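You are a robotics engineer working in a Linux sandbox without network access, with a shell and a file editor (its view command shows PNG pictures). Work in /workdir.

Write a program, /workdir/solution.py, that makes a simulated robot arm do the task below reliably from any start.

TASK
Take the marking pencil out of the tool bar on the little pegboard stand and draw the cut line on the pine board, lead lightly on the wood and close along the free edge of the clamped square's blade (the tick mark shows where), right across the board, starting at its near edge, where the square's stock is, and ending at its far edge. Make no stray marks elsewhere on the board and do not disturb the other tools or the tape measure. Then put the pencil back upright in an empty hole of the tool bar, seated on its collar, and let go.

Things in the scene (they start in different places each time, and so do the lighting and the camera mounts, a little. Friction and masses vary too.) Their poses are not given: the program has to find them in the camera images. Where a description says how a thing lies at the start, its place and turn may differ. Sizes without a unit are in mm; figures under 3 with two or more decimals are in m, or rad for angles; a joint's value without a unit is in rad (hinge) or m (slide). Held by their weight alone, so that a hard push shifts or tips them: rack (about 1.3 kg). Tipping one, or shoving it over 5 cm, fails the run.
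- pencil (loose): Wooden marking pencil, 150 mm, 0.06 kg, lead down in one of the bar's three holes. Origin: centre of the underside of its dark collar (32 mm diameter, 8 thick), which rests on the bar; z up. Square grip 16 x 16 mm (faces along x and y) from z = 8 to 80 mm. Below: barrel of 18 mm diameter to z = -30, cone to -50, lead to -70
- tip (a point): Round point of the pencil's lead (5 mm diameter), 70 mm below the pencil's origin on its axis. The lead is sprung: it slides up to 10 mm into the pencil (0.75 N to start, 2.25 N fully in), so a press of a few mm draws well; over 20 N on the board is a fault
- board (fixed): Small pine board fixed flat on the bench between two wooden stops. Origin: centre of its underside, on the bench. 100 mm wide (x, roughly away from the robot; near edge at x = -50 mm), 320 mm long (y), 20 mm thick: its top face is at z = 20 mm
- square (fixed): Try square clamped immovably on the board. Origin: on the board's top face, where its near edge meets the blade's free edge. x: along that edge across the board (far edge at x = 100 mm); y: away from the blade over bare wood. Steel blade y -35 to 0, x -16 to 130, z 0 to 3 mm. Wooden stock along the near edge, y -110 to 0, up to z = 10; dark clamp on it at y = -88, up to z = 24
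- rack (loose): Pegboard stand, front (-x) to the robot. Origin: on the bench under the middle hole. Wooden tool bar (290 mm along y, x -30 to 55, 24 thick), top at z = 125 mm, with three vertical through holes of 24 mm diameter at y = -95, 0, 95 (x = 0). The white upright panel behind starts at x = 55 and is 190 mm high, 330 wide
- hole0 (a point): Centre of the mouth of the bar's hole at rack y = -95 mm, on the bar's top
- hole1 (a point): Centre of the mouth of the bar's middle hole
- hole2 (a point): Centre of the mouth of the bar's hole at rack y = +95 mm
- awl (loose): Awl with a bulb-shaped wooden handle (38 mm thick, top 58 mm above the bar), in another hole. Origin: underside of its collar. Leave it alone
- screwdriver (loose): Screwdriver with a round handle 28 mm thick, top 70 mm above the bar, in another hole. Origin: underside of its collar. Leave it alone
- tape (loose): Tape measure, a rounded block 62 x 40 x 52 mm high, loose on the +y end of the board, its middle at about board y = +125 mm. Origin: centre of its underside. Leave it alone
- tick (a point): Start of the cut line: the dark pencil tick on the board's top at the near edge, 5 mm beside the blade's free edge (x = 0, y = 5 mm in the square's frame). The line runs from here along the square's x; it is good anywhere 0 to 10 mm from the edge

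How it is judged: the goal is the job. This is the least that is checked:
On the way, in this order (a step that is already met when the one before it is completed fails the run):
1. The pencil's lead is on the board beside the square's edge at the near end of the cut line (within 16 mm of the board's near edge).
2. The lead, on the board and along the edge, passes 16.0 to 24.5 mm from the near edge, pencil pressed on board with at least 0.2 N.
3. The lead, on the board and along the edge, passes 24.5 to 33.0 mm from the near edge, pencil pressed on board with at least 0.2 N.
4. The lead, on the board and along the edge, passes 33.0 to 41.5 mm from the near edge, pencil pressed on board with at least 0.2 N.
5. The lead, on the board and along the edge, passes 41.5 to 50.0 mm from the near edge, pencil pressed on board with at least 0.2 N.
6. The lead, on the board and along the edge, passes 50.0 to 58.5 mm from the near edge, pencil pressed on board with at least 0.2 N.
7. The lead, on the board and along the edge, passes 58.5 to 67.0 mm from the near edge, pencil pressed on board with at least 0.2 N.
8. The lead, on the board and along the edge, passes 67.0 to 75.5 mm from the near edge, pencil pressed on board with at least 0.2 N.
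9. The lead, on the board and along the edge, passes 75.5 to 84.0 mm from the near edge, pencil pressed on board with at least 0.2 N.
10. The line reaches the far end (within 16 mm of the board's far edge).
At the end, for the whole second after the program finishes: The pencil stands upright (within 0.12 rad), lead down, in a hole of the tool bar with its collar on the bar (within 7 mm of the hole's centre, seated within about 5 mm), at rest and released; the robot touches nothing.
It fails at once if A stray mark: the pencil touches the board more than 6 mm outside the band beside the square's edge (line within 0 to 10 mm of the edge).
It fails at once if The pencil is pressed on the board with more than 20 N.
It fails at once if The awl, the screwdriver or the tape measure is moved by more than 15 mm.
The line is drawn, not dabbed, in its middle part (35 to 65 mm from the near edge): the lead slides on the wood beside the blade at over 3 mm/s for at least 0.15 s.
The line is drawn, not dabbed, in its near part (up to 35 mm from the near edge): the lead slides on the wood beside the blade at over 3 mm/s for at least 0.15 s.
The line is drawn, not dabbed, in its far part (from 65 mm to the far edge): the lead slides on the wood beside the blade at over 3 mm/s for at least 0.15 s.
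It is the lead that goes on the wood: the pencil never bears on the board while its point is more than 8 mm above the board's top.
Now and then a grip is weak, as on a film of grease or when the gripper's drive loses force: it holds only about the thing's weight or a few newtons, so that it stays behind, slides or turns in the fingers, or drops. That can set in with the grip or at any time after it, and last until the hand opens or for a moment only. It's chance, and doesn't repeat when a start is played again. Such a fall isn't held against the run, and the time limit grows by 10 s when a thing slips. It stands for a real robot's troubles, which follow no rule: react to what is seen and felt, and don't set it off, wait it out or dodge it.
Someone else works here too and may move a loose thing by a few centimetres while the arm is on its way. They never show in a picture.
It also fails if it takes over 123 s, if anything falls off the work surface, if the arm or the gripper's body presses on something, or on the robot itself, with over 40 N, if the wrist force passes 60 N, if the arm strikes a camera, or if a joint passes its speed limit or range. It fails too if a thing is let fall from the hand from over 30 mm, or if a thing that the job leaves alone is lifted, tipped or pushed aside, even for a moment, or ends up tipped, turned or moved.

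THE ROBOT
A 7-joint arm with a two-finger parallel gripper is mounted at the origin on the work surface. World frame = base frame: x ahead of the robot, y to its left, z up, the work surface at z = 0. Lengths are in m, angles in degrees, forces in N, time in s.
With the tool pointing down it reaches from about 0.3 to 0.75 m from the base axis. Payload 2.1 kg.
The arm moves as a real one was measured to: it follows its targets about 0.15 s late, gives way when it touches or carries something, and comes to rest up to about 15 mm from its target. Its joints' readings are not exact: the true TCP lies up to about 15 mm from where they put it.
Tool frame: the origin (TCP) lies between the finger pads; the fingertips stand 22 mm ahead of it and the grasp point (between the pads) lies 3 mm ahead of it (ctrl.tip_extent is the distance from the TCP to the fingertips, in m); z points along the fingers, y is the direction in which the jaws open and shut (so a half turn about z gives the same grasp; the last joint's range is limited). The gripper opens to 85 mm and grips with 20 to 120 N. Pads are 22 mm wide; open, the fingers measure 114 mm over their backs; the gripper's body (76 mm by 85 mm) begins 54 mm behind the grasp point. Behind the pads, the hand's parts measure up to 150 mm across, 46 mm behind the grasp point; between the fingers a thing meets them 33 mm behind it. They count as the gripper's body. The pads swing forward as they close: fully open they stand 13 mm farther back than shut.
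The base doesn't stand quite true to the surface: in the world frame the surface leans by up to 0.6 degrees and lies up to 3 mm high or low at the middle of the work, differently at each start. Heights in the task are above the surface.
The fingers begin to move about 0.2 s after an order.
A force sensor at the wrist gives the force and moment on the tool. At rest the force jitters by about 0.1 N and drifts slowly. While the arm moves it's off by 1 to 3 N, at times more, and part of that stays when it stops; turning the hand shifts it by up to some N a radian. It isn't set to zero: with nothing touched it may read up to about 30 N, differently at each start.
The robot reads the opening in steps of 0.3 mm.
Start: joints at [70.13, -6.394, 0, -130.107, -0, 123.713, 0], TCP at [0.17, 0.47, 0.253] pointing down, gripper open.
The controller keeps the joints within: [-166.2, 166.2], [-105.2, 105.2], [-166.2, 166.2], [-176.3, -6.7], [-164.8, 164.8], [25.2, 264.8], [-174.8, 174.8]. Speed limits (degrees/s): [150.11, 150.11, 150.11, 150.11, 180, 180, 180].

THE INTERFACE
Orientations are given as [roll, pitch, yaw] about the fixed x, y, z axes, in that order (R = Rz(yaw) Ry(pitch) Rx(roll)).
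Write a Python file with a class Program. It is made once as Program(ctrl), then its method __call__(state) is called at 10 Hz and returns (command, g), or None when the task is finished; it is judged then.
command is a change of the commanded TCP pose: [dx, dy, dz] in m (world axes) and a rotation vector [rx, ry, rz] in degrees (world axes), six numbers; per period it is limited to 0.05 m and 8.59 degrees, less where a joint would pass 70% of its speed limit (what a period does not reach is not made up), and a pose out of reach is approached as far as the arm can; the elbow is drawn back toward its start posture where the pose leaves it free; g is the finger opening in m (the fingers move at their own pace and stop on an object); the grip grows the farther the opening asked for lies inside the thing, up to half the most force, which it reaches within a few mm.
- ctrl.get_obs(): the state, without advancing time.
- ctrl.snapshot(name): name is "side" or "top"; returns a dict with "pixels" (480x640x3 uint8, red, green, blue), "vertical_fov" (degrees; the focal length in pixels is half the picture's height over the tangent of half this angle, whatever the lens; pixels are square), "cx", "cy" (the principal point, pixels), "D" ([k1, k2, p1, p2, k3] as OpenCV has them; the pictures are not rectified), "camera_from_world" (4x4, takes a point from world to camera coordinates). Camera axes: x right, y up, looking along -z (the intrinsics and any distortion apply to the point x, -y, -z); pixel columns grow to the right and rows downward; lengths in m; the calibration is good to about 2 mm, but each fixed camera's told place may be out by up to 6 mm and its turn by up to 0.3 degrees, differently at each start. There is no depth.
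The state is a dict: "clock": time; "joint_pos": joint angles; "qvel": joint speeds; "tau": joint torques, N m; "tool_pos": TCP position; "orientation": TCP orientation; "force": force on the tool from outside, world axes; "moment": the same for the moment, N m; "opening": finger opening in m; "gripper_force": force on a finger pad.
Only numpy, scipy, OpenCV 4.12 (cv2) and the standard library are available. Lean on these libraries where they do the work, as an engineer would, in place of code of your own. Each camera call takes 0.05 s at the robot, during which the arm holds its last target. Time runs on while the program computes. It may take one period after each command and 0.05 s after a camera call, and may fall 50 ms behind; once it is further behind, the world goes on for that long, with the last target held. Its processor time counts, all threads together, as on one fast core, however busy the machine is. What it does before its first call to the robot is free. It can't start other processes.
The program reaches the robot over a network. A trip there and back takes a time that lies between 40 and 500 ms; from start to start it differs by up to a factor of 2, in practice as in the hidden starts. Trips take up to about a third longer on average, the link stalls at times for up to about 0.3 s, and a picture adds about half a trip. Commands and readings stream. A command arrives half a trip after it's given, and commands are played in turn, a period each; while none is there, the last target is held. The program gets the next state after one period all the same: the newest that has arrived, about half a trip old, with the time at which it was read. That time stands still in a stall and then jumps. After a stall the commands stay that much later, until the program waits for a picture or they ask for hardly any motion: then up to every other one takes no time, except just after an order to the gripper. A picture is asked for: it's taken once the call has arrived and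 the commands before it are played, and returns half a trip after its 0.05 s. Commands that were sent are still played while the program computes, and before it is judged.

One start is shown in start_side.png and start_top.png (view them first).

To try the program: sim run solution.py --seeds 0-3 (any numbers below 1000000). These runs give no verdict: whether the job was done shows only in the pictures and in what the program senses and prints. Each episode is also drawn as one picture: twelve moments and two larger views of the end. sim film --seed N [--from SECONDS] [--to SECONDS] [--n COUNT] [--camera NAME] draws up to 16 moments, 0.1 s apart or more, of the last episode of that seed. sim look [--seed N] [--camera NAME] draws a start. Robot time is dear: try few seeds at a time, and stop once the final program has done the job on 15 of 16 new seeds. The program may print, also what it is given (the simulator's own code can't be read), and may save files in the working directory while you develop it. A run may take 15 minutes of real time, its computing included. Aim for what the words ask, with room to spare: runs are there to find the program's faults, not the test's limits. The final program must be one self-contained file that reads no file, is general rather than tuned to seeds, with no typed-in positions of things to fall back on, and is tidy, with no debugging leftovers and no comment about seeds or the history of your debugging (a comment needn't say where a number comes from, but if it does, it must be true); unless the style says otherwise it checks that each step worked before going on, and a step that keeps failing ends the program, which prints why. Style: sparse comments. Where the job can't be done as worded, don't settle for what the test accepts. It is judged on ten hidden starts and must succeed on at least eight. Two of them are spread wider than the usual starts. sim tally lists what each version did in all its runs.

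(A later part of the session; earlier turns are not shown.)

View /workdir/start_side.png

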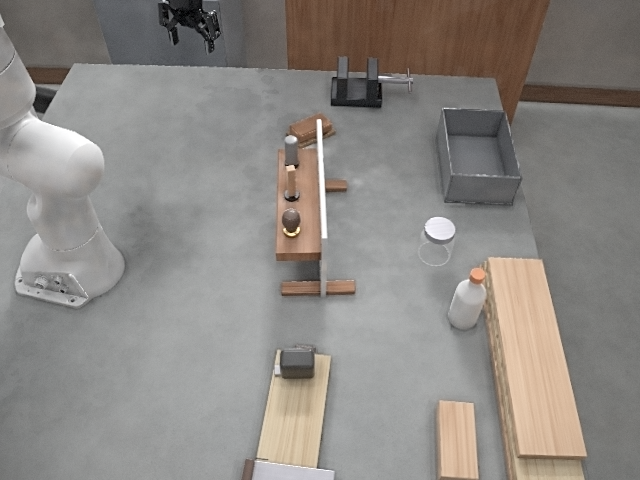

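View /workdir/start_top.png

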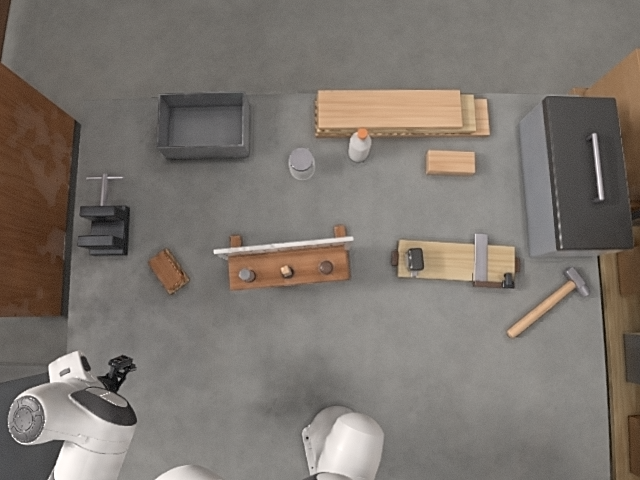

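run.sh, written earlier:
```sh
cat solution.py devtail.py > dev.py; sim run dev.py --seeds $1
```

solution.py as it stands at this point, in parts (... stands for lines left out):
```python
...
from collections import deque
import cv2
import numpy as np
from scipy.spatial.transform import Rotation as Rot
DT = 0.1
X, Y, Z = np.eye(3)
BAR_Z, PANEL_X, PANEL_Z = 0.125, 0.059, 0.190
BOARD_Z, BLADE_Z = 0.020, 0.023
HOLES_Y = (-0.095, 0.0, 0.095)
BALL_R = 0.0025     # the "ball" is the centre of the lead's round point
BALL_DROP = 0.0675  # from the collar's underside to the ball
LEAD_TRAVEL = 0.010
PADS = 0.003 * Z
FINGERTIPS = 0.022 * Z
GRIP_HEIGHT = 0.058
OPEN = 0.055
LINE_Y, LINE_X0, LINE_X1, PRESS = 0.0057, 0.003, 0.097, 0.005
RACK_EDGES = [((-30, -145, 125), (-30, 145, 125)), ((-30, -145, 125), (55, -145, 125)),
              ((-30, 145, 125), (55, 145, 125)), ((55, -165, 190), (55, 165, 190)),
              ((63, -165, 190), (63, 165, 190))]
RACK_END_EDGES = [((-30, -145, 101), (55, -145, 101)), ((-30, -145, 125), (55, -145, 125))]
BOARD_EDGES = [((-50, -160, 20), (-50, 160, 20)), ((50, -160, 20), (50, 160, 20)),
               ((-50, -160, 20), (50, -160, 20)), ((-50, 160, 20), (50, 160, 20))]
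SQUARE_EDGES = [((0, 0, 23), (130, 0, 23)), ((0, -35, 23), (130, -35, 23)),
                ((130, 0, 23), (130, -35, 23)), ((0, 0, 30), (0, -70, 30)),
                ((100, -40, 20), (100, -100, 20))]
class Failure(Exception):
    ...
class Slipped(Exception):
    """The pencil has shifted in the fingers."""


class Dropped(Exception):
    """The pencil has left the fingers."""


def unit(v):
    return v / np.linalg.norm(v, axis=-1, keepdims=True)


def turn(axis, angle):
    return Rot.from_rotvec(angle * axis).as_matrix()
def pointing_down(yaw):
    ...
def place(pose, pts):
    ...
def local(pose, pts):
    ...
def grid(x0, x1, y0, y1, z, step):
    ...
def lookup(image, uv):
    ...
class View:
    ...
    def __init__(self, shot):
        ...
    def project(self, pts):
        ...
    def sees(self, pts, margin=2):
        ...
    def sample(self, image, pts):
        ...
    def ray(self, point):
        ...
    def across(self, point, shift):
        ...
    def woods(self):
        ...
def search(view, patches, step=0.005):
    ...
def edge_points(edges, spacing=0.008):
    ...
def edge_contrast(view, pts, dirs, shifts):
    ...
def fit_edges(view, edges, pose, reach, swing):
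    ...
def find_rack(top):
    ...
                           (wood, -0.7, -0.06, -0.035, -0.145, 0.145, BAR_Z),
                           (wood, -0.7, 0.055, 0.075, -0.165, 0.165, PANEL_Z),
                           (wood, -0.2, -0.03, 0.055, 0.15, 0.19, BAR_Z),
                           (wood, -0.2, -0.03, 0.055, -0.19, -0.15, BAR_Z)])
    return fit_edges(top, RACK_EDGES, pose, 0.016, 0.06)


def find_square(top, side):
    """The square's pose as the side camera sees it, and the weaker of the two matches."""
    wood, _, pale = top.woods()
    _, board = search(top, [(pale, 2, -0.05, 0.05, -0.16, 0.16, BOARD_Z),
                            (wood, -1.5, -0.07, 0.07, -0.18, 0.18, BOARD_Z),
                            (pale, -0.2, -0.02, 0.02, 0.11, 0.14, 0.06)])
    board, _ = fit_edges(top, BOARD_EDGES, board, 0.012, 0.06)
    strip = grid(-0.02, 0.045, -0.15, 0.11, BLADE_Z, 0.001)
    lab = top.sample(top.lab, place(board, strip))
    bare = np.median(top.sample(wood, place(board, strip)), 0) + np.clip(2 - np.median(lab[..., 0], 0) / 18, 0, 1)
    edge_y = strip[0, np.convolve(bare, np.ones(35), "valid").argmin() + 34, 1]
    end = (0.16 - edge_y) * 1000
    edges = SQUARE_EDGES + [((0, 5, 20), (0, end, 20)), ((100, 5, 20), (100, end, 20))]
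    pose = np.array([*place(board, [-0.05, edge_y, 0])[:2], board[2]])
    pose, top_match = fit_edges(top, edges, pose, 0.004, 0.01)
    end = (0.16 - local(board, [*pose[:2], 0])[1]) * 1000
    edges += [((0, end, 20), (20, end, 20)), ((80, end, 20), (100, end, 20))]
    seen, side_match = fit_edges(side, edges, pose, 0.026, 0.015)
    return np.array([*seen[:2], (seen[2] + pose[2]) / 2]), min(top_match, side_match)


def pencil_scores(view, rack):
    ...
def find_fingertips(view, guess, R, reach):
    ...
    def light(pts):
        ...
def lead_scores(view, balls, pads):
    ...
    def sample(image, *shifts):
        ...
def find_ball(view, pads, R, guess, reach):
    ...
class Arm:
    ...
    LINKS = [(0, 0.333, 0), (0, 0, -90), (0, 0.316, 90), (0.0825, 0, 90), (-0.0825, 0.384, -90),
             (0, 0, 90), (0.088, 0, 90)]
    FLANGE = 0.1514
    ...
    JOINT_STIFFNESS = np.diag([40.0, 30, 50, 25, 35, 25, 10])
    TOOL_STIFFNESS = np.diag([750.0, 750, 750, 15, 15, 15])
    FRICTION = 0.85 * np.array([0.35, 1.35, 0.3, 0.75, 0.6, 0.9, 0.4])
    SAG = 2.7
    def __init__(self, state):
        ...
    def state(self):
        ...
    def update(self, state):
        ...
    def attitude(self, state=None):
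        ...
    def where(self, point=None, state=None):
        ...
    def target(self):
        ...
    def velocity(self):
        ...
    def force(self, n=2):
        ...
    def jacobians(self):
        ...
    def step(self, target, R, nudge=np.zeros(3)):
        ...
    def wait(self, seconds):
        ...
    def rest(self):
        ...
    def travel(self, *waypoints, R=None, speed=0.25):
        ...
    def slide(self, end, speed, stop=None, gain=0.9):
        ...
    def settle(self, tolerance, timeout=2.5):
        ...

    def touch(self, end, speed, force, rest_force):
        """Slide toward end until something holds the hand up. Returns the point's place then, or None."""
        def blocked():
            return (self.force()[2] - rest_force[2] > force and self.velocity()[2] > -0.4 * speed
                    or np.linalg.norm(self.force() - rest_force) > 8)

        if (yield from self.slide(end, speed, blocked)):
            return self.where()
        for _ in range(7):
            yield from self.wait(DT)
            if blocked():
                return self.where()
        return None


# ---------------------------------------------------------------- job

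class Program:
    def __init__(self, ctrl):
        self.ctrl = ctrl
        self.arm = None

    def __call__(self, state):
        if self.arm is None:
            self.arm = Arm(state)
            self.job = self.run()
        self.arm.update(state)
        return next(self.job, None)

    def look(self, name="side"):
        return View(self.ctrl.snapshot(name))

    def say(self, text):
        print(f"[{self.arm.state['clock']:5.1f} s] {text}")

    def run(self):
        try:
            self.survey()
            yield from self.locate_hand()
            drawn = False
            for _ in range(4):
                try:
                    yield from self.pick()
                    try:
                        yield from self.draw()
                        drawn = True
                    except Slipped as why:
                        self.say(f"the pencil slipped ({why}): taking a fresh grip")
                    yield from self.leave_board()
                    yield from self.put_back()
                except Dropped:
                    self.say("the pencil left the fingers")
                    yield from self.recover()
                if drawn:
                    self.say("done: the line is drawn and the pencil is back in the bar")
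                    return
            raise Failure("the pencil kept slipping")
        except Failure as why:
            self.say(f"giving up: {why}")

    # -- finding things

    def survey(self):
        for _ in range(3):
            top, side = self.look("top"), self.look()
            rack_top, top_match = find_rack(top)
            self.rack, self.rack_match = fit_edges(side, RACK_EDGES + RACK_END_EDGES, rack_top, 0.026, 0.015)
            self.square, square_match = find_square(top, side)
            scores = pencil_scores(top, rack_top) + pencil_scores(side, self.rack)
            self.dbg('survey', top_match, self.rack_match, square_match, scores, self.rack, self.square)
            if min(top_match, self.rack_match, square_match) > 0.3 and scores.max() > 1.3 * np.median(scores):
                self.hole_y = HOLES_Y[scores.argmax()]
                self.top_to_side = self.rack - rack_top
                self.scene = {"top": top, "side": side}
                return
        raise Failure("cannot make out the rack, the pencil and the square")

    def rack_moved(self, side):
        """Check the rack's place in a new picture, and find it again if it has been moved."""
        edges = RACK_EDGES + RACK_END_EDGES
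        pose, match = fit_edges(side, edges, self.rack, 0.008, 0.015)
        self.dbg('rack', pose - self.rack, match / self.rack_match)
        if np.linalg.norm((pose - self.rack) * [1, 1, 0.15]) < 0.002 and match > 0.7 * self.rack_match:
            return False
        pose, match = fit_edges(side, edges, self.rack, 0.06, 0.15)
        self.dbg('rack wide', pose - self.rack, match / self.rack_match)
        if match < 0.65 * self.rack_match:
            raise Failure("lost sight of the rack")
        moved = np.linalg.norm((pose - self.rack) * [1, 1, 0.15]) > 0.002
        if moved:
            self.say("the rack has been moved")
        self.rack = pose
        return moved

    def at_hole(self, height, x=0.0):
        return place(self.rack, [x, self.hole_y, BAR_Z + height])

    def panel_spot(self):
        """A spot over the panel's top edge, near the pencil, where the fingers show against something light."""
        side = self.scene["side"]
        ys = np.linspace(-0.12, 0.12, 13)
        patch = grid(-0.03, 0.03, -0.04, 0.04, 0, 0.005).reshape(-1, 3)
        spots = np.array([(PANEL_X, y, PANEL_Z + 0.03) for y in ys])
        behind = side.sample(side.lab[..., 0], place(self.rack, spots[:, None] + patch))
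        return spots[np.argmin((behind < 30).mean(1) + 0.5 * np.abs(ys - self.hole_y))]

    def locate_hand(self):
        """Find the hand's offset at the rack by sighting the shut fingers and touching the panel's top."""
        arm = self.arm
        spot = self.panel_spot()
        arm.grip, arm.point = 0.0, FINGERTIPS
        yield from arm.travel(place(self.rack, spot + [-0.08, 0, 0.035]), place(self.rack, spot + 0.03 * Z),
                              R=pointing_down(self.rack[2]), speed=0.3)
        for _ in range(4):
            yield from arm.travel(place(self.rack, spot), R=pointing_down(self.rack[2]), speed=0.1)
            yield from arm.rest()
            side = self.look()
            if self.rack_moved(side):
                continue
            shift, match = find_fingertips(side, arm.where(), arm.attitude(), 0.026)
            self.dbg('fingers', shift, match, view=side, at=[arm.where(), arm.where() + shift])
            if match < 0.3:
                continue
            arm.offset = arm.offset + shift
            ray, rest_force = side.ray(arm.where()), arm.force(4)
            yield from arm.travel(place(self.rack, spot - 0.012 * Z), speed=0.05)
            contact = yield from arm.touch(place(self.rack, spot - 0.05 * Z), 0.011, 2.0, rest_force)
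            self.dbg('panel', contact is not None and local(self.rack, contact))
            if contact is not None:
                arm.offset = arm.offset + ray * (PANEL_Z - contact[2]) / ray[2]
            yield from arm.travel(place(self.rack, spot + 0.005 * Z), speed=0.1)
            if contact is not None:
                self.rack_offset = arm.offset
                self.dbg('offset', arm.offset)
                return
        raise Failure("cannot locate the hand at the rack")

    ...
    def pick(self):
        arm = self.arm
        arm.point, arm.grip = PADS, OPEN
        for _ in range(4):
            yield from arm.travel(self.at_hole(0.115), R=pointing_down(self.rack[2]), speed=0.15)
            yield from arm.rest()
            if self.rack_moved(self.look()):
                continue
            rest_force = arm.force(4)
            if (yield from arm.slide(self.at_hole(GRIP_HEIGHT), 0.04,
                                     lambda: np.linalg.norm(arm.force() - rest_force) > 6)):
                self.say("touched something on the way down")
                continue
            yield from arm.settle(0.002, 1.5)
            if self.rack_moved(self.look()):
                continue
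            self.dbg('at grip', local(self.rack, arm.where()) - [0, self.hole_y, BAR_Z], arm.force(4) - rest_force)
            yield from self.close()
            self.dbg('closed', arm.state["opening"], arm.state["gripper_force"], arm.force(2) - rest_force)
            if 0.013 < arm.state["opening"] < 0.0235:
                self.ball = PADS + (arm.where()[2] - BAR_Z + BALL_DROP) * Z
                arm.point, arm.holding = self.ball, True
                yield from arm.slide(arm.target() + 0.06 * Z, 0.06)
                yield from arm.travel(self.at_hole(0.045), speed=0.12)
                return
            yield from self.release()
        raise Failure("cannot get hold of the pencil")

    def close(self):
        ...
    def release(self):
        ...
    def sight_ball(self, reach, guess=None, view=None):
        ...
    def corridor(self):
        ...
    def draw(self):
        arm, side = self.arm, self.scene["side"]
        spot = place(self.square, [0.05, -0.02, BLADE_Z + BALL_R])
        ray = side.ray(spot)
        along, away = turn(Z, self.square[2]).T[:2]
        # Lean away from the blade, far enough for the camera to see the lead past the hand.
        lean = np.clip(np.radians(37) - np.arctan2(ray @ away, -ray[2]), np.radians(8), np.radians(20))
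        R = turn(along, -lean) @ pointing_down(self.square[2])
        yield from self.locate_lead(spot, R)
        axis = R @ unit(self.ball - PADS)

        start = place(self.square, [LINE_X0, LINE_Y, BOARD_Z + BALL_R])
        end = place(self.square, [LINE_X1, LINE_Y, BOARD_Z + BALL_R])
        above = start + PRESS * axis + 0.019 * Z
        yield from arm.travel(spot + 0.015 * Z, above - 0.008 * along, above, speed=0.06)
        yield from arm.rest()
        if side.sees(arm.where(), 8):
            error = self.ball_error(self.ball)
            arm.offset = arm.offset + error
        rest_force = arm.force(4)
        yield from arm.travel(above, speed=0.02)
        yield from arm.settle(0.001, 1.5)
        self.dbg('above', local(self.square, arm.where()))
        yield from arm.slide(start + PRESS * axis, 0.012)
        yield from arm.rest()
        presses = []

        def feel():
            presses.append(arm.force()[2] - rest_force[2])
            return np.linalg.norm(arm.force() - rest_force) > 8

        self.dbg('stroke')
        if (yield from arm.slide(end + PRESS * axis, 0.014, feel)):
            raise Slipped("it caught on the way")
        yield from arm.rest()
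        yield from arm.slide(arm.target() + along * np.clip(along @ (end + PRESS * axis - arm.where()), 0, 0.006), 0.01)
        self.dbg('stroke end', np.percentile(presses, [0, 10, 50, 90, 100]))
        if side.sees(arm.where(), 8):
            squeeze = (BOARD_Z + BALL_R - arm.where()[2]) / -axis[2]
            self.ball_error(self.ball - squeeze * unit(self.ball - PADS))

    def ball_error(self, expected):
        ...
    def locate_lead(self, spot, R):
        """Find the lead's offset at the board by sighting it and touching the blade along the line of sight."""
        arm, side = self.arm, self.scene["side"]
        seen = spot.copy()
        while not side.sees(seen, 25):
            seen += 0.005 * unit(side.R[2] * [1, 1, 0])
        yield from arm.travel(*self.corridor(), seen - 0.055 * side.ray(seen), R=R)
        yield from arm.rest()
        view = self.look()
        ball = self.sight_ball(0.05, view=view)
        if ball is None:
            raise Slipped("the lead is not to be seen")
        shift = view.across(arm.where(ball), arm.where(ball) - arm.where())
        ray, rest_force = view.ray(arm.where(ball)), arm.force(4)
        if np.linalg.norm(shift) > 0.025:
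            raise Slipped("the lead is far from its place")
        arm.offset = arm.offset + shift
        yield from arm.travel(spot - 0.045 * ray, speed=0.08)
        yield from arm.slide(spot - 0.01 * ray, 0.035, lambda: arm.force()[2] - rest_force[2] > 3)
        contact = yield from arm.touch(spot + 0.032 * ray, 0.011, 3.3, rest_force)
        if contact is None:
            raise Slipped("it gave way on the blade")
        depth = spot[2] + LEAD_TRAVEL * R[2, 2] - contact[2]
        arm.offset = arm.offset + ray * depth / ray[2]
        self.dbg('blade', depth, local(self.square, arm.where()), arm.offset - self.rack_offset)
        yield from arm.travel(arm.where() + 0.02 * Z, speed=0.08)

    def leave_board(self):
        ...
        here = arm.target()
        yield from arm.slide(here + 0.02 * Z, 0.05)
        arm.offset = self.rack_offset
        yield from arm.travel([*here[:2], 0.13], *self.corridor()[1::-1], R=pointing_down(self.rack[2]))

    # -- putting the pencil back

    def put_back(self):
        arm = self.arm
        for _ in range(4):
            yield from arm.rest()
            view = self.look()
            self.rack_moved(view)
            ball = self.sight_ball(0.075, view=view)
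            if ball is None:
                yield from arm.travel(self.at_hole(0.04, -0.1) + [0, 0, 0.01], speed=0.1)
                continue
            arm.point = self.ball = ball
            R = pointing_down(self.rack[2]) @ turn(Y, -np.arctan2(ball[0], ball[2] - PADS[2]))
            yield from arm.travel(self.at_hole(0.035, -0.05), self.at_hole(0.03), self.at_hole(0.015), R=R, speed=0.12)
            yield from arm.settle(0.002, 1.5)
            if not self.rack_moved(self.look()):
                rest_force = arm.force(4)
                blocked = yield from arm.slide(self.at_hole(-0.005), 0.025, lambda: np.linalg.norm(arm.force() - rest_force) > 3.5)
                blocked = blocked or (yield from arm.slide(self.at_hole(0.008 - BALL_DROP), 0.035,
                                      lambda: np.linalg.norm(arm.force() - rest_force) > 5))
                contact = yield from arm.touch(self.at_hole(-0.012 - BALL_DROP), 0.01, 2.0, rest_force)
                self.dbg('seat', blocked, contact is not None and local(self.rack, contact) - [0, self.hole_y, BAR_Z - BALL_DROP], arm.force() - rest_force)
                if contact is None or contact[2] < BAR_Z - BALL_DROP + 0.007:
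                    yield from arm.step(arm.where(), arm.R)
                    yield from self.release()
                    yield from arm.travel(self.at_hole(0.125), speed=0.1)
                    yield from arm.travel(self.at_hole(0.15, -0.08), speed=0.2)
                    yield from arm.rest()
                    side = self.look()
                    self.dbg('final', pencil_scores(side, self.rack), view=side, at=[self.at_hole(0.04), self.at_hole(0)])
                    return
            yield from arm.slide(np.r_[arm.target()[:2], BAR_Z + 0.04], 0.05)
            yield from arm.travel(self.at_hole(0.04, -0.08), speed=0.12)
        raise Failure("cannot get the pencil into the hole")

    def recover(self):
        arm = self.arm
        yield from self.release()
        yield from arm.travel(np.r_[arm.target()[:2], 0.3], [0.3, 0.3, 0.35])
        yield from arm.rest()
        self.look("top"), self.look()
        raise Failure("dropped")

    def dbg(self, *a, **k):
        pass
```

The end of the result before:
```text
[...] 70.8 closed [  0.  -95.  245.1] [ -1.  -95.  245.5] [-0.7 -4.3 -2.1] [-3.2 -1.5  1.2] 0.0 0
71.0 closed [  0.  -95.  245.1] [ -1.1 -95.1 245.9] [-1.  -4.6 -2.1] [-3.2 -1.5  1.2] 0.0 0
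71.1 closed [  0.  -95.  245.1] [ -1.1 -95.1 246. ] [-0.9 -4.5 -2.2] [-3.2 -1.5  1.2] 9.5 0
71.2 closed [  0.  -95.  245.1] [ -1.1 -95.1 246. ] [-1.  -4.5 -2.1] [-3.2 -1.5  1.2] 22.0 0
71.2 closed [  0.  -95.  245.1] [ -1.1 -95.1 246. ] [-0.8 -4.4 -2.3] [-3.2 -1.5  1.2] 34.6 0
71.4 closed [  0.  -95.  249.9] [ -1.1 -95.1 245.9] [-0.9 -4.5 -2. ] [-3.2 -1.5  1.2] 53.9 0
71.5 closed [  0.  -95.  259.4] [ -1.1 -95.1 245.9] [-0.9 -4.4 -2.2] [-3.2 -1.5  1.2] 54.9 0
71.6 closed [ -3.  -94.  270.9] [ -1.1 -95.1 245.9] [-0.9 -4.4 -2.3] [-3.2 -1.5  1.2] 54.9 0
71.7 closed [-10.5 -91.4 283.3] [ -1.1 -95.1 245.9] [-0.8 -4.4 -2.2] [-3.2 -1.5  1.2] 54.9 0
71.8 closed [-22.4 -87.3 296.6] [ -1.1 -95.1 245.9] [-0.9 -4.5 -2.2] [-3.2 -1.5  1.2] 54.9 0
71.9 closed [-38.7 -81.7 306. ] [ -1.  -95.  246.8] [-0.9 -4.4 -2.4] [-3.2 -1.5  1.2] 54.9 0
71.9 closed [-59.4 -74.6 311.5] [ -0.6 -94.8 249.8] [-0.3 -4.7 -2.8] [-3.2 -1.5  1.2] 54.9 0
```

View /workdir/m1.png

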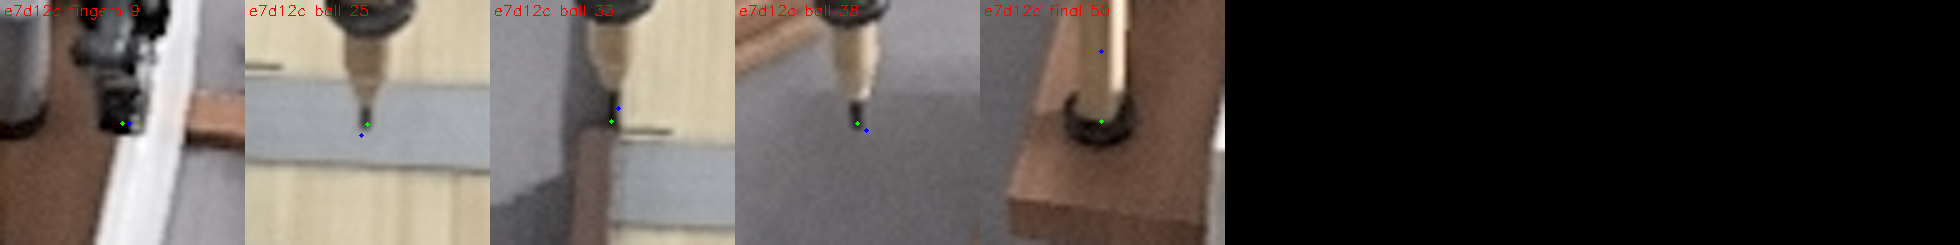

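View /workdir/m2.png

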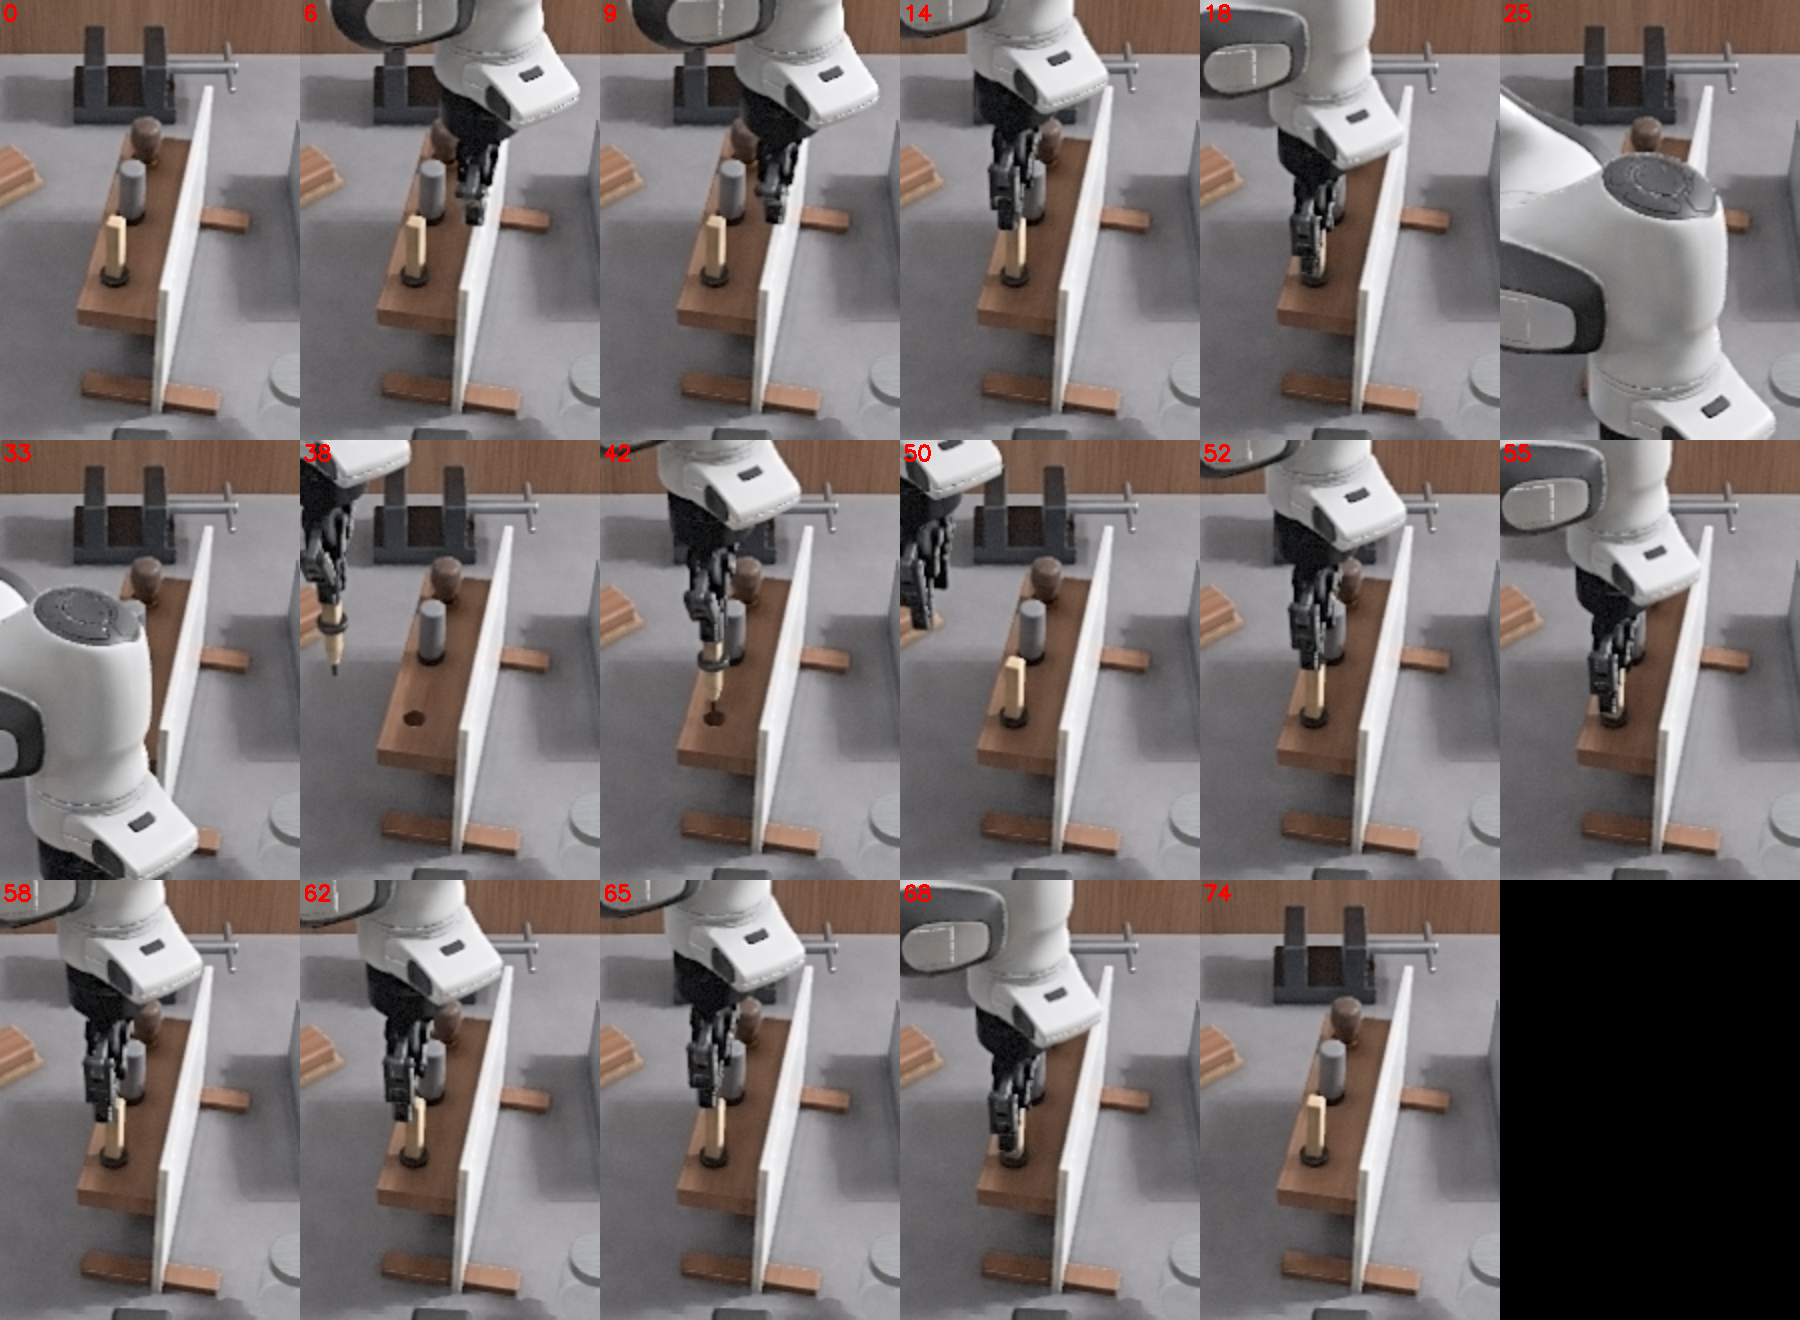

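```bash
cd /workdir; python3 - <<'E'
s=open('solution.py').read()
def rep(a,b,n=1):
    global s
    assert s.count(a)>=1,a
    s=s.replace(a,b)
def between(a,b,new):
    global s
    i=s.index(a); j=s.index(b,i); s=s[:i]+new+s[j:]
rep('''def unit(v):''','''class RackMoved(Exception):
    """The rack is no longer where it was seen."""


def unit(v):''')
rep('''def find_square(''','''def rack_in_place(before, now, rack):
    """Compare two pictures at the rack's end nearest the camera, which the hand does not hide."""
    end = np.sign(local(rack, now.eye)[1])
    uv = now.project(place(rack, [(-0.035, end * 0.135, BAR_Z), (0.075, end * 0.135, BAR_Z),
                                  (-0.035, end * 0.16, 0.05), (0.075, end * 0.16, 0.05)]))
    (x0, y0), (x1, y1), m = uv.min(0).astype(int), uv.max(0).astype(int), 8

    def edges(view):
        return np.sqrt(np.linalg.norm(np.dstack(np.gradient(view.smooth, axis=(0, 1))), axis=-1))

    match = cv2.matchTemplate(np.pad(edges(now), m)[y0:y1 + 2 * m, x0:x1 + 2 * m],
                              edges(before)[y0:y1, x0:x1], cv2.TM_CCOEFF_NORMED)
    _, best, _, at = cv2.minMaxLoc(match)
    return best > 0.5 and np.abs(np.subtract(at, m)).max() <= 1


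def find_square(''')
between('    def run(self):','    def at_hole(','''    def run(self):
        try:
            self.survey()
            drawn = False
            for _ in range(6):
                try:
                    yield from self.pick()
                    try:
                        yield from self.draw()
                        drawn = True
                    except Slipped as why:
                        self.say(f"the pencil slipped ({why}): taking a fresh grip")
                    yield from self.leave_board()
                    yield from self.put_back()
                except RackMoved:
                    yield from self.find_rack_again()
                    self.rack_offset = None
                except Dropped:
                    self.say("the pencil left the fingers")
                    yield from self.recover()
                if drawn:
                    self.say("done: the line is drawn and the pencil is back in the bar")
                    return
            raise Failure("the pencil kept slipping")
        except Failure as why:
            self.say(f"giving up: {why}")

    # -- finding things

    def survey(self):
        for _ in range(3):
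            top, side = self.look("top"), self.look()
            self.square, match = find_square(top, side)
            if match > 0.3 and self.read_rack(top, side):
                scores = pencil_scores(top, self.rack_top) + pencil_scores(side, self.rack)
                self.dbg('survey', match, scores, self.rack, self.square)
                if scores.max() > 4 + 1.5 * np.median(scores):
                    self.hole_y = HOLES_Y[scores.argmax()]
                    return
        raise Failure("cannot make out the rack, the pencil and the square")

    def read_rack(self, top, side):
        self.rack_top, top_match = find_rack(top)
        self.rack, side_match = fit_edges(side, RACK_EDGES + RACK_END_EDGES, self.rack_top, 0.024, 0.015)
        self.scene = {"top": top, "side": side}
        return min(top_match, side_match) > 0.3

    def check_rack(self):
        side = self.look()
        if not rack_in_place(self.scene["side"], side, self.rack):
            raise RackMoved
        return side

    def stand_clear(self):
        """Rise, and swing back toward the start, out of the cameras' way."""
        arm = self.arm
        x, y, z = arm.target()
        high = 0.27
        yield from arm.travel([x, y, max(z, high)], [*self.home[:2] + 0.04 * X[:2], high], speed=0.3)
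        yield from arm.rest()

    def find_rack_again(self):
        self.say("the rack has been moved")
        yield from self.stand_clear()
        if not any(self.read_rack(self.look("top"), self.look()) for _ in range(3)):
            raise Failure("lost sight of the rack")

''')
rep('''            self.job = self.run()''','''            self.home = np.array(state["tool_pos"])
            self.job = self.run()''')
rep('''        self.arm = None
''','''        self.arm = None
        self.rack_offset = None
''')
rep('''            side = self.look()
            if self.rack_moved(side):
                continue
''','''            side = self.check_rack()
''')
rep('''        arm.point, arm.grip = PADS, OPEN
''','''        if self.rack_offset is None:
            yield from self.locate_hand()
        arm.point, arm.grip, arm.offset = PADS, OPEN, self.rack_offset
''')
rep('''            if self.rack_moved(self.look()):
                continue
''','''            self.check_rack()
''')
rep('''        yield from arm.travel(spot + 0.015 * Z, above - 0.008 * along, above, speed=0.06)
''','''        yield from arm.travel(above + 0.03 * along, speed=0.06)
''')
rep('''        yield from arm.travel(above, speed=0.02)
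        yield from arm.settle(0.001, 1.5)''','''        yield from arm.slide(above, 0.04)
        yield from arm.settle(0.001, 1.5)''')
rep('''        yield from arm.travel(arm.where() + 0.02 * Z, speed=0.08)
''','''        yield from arm.travel(arm.where() + 0.022 * Z, speed=0.1)
''')
rep('''        if (yield from self.slide(end, speed, blocked)):
            return self.where()
        for _ in range(7):
            yield from self.wait(DT)
            if blocked():
                return self.where()
        return None
''','''        yield from self.slide(end, speed, blocked)
        for _ in range(7):
            if blocked():
                contact = self.where()
                yield from self.step(contact, self.R)
                return contact
            yield from self.wait(DT)
        return None
''')
between('    def put_back(self):','    def recover(','''    def put_back(self):
        for _ in range(4):
            try:
                if (yield from self.insert()):
                    return
                yield from self.arm.slide(np.r_[self.arm.target()[:2], BAR_Z + 0.04], 0.05)
            except RackMoved:
                yield from self.find_rack_again()
                yield from self.arm.travel(self.at_hole(0.12, -0.12))
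            yield from self.arm.travel(self.at_hole(0.04, -0.08), R=pointing_down(self.rack[2]), speed=0.15)
        raise Failure("cannot get the pencil into the hole")

    def insert(self):
        arm = self.arm
        yield from arm.rest()
        ball = self.sight_ball(0.075, view=self.check_rack())
        if ball is None:
            return False
        arm.point = self.ball = ball
        R = pointing_down(self.rack[2]) @ turn(Y, -np.arctan2(ball[0], ball[2] - PADS[2]))
        yield from arm.travel(self.at_hole(0.035, -0.05), self.at_hole(0.03), self.at_hole(0.015), R=R, speed=0.12)
        yield from arm.settle(0.002, 1.5)
        self.check_rack()
        rest_force = arm.force(4)
        blocked = yield from arm.slide(self.at_hole(-0.005), 0.025, lambda: np.linalg.norm(arm.force() - rest_force) > 3.5)
        blocked = blocked or (yield from arm.slide(self.at_hole(0.008 - BALL_DROP), 0.035,
                              lambda: np.linalg.norm(arm.force() - rest_force) > 5))
        contact = yield from arm.touch(self.at_hole(-0.012 - BALL_DROP), 0.01, 2.0, rest_force)
        self.dbg('seat', blocked, contact is not None and local(self.rack, contact) - [0, self.hole_y, BAR_Z - BALL_DROP], arm.force() - rest_force)
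        if contact is not None and contact[2] > BAR_Z - BALL_DROP + 0.008:
            return False
        yield from self.release()
        yield from arm.travel(self.at_hole(0.125), speed=0.1)
        yield from arm.travel(self.at_hole(0.15, -0.08), speed=0.2)
        yield from arm.rest()
        side = self.look()
        self.dbg('final', pencil_scores(side, self.rack), view=side, at=[self.at_hole(0.04), self.at_hole(0)])
        return True

''')
between('    def recover(','    def dbg(','''    def recover(self):
        yield from self.release()
        yield from self.stand_clear()
        top, side = self.look("top"), self.look()
        scores = pencil_scores(top, self.rack_top) + pencil_scores(side, self.rack)
        self.dbg('recover', scores)
        if scores[HOLES_Y.index(self.hole_y)] < 8:
            raise Failure("dropped")

''')
open('solution.py','w').write(s)
E
python3 - <<'E'
from solution import *
import pickle
d=pickle.load(open('data/r_e7d12c.pkl','rb')); V=[View(s[2]) for s in d['S'] if s[0]=='side']
import solution
o=cv2.minMaxLoc
def m(x): r=o(x); print(round(r[1],2),r[3],end=' ');return r
cv2.minMaxLoc=m
for v in V: print(rack_in_place(V[0],v,d['rack']))
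E
sh run.sh 0-3
```

```text
1.0 (8, 8) True
0.98 (8, 8) True
0.98 (8, 8) True
0.97 (8, 8) True
0.96 (8, 8) True
0.02 (16, 14) False
0.4 (4, 0) False
0.97 (8, 8) True
0.97 (8, 8) True
0.97 (8, 8) True
0.96 (8, 8) True
0.96 (8, 8) True
0.96 (8, 8) True
0.97 (8, 8) True
0.96 (8, 8) True
0.96 (8, 8) True
0.99 (8, 8) True
seed 0: ran (60.24 s, 0.68 s of it while the program computed)
  peaks (forces smoothed over 0.04 s; joint_speed as a share of its limit): {'wrist_N': 8.19, 'joint_speed': 0.33}
  printed:
         0.0 survey 0.501 [17.6  0.1  1.8] [547.9 288.  281.3] [ 474.2 -120.2   95.8]
         5.5 fingers [-6.7  2.6  2.1] 1.046
         8.2 panel [ 61.1 -99.1 200.2]
         9.1 offset [-5.1 15.2 -8.1]
        13.4 at grip [ 0.7 -0.1 56.7] [ -21.3 -198.6  -56. ]
        14.8 closed 0.015 58.976 [-0.4 -0.1  1.3]
        20.2 ball [4.1 0.  2.1] 1.579
        25.9 blade 0.003 [ 51.9 -14.2  15.5] [ 4.1 -2.6  2.5]
        28.3 ball [-1.3  0.   0.3] 1.540
        28.3 ball error [-1.3 -0.2  0. ] [30.2  3.3 37. ]
        31.8 above [ 2.1  5.1 36.4]
        34.3 stroke
        41.9 stroke end [1.4 1.5 1.7 1.8 2. ]
        41.9 ball [-0.7  0.   0.3] 1.566
        41.9 ball error [-0.7 -0.2  0. ] [97.1  5.6 22.5]
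        45.9 ball [-2.1  0.  -2.5] 1.694
        54.7 seat False [ 0.5 -0.1  2.4] [-0.6 -0.1  2.7]
        58.3 final [6.2 0.1 0. ]
    [ 58.3 s] done: the line is drawn and the pencil is back in the bar
    ID daa4d2
seed 1: ran (62.41 s, 0.65 s of it while the program computed)
  peaks (forces smoothed over 0.04 s; joint_speed as a share of its limit): {'wrist_N': 8.41, 'joint_speed': 0.26}
  printed:
         0.0 survey 0.554 [25.7  0.   1.9] [ 553.3  254.  -199.9] [ 507.7 -181.7  -40. ]
         5.8 fingers [-1.9  0.4  0.3] 0.782
         9.2 panel [ 59.3 -99.5 193.3]
        10.0 offset [-1.6  4.  -3. ]
        14.4 at grip [ 0.9 -1.  56.6] [-84.4  44.2 246.7]
        15.9 closed 0.015 58.458 [-232.1   37.5  539.4]
        21.6 ball [ 1.7  0.  -5.1] 1.095
        26.8 blade -0.002 [ 51.3 -15.1  15.6] [ 1.9  3.5 -0.3]
        29.1 ball [-1.5  0.   0.5] 1.146
        29.1 ball error [-1.5 -0.4  0. ] [30.6  4.1 35.9]
        32.8 above [ 1.6  5.1 35.9]
        35.2 stroke
        42.8 stroke end [1.5 1.6 1.8 2.  2.2]
        42.8 ball [0.5 0.  0.9] 1.079
        42.8 ball error [ 0.5 -0.6  0. ] [98.4  5.9 22.5]
        48.0 ball [-4.1  0.  -1.7] 1.104
        56.9 seat False [0.5 0.3 1.6] [-0.5 -0.1  3.5]
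        60.4 final [9.7 0.  0. ]
    [ 60.4 s] done: the line is drawn and the pencil is back in the bar
    ID e7d12c
seed 2: stopped at 133.01 s: out of time (133.01 s, 0.68 s of it while the program computed)
  peaks (forces smoothed over 0.04 s; joint_speed as a share of its limit): {'wrist_N': 9.44, 'joint_speed': 0.36}
  printed:
         0.0 survey 0.522 [ 2.8  0.  25.2] [509.8 219.  -66.3] [ 595.3 -177.1 -194.4]
         5.7 fingers [-3.9  4.8  5.6] 0.809
         8.7 panel [ 60.1  40.7 200.6]
         9.5 offset [-3.1 17.9 -5. ]
        14.3 at grip [ 0.8 -0.6 56.6] [  52.   -11.4 -143.9]
        15.9 closed 0.016 65.517 [-189.8  624.9 -518.7]
        23.0 ball [ 8.7  0.  -6.1] 1.435
        28.6 blade -0.000 [ 51.6 -15.2  15.6] [9.3 1.4 1.9]
        31.1 ball [-2.3  0.  -0.3] 1.342
        31.1 ball error [-2.3  0.2  0. ] [30.8  5.  36.7]
        33.5 above [ 2.7  4.5 37.3]
        36.0 stroke
        43.8 stroke end [1.1 1.3 1.6 1.8 2. ]
        43.8 ball [6.9 0.  6.5] 0.846
        43.8 ball error [ 6.4 -4.5  0. ] [103.2   1.6  22.5]
    [ 43.8 s] the pencil slipped (the lead is not where it should be): taking a fresh grip
        49.7 ball [-4.7  0.  -1.7] 0.870
        58.9 seat False [0.6 1.1 1.8] [-0.8  0.4  3.7]
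        62.5 final [ 2.1  0.  11.4]
        68.0 at grip [ 0.2 -0.5 58. ] [ -67.    33.7 -246.4]
        69.6 closed 0.015 59.183 [-580.6  193.3 -583.8]
        76.7 ball [ 8.5  0.  -4.1] 1.683
        83.2 blade 0.008 [ 50.9 -15.   15.6] [ 7.6 -3.8  9.8]
        85.5 ball [-1.9  0.  -5.9] 1.362
        85.5 ball error [-1.8  4.2  0. ] [30.8  8.9 37.4]
    [ 85.5 s] the pencil slipped (the lead is not where it should be): taking a fresh grip
        91.0 ball [-5.1  0.  -8.1] 0.820
        99.5 seat False [-0.3  1.9  0.4] [-1.6  1.9  3.9]
       103.3 final [ 2.1  0.  11.1]
       108.8 at grip [ 0.2 -1.  58.7] [ -48.8 -108.7  -30.5]
       110.4 closed 0.015 59.102 [-114.5 -173.9 -593.1]
       117.5 ball [ 9.7  0.  -3.3] 1.495
       123.3 blade 0.000 [ 51.4 -15.3  15.6] [ 9.8 -0.5  1.7]
       125.6 ball [-1.7  0.   0.1] 1.351
       125.6 ball error [-1.7 -0.1  0. ] [31.2  4.1 38.2]
       129.4 above [ 2.6  4.6 37.2]
       131.9 stroke
seed 3: ran (57.33 s, 0.66 s of it while the program computed)
  peaks (forces smoothed over 0.04 s; joint_speed as a share of its limit): {'wrist_N': 6.66, 'joint_speed': 0.3}
  printed:
         0.0 survey 0.504 [ 0.  25.8  1. ] [548.  154.8 137.1] [ 507.4 -314.8 -150.9]
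         5.7 fingers [-2.9  1.   0.7] 0.720
         8.8 panel [ 59.5   0.5 194.1]
         9.6 offset [-2.2  5.7 -3.4]
        13.6 at grip [ 0.5 -0.4 56.7] [ -21.9 -166.9  116. ]
        14.9 closed 0.016 58.456 [-0.4 -0.   1.4]
        20.8 ball [ 5.9  0.  -6.9] 1.755
        25.6 blade -0.003 [ 51.3 -17.1  15.8] [ 6.7  3.9 -1.2]
        27.8 ball [-1.3  0.   0.7] 1.699
        27.8 ball error [-1.3 -0.5  0. ] [31.4  3.8 36.5]
        29.7 above [ 2.5  4.9 37.2]
        32.0 stroke
        39.5 stroke end [1.6 1.7 2.1 2.3 2.5]
        39.5 ball [-1.5  0.   0.5] 1.588
        39.5 ball error [-1.5 -0.3  0. ] [96.2  6.1 22.5]
        44.1 ball [ 0.3  0.  -1.5] 1.321
        52.3 seat False [0.5 0.1 2.5] [-0.6  0.2  3.5]
        55.6 final [ 0.  10.8  0. ]
    [ 55.6 s] done: the line is drawn and the pencil is back in the bar
    ID e35a08
seed 0 drawn, picture: /workdir/pics/film_12_0.png
seed 1 drawn, picture: /workdir/pics/film_12_1.png
seed 2 drawn, picture: /workdir/pics/film_12_2.png
seed 3 drawn, picture: /workdir/pics/film_12_3.png
4 run
```

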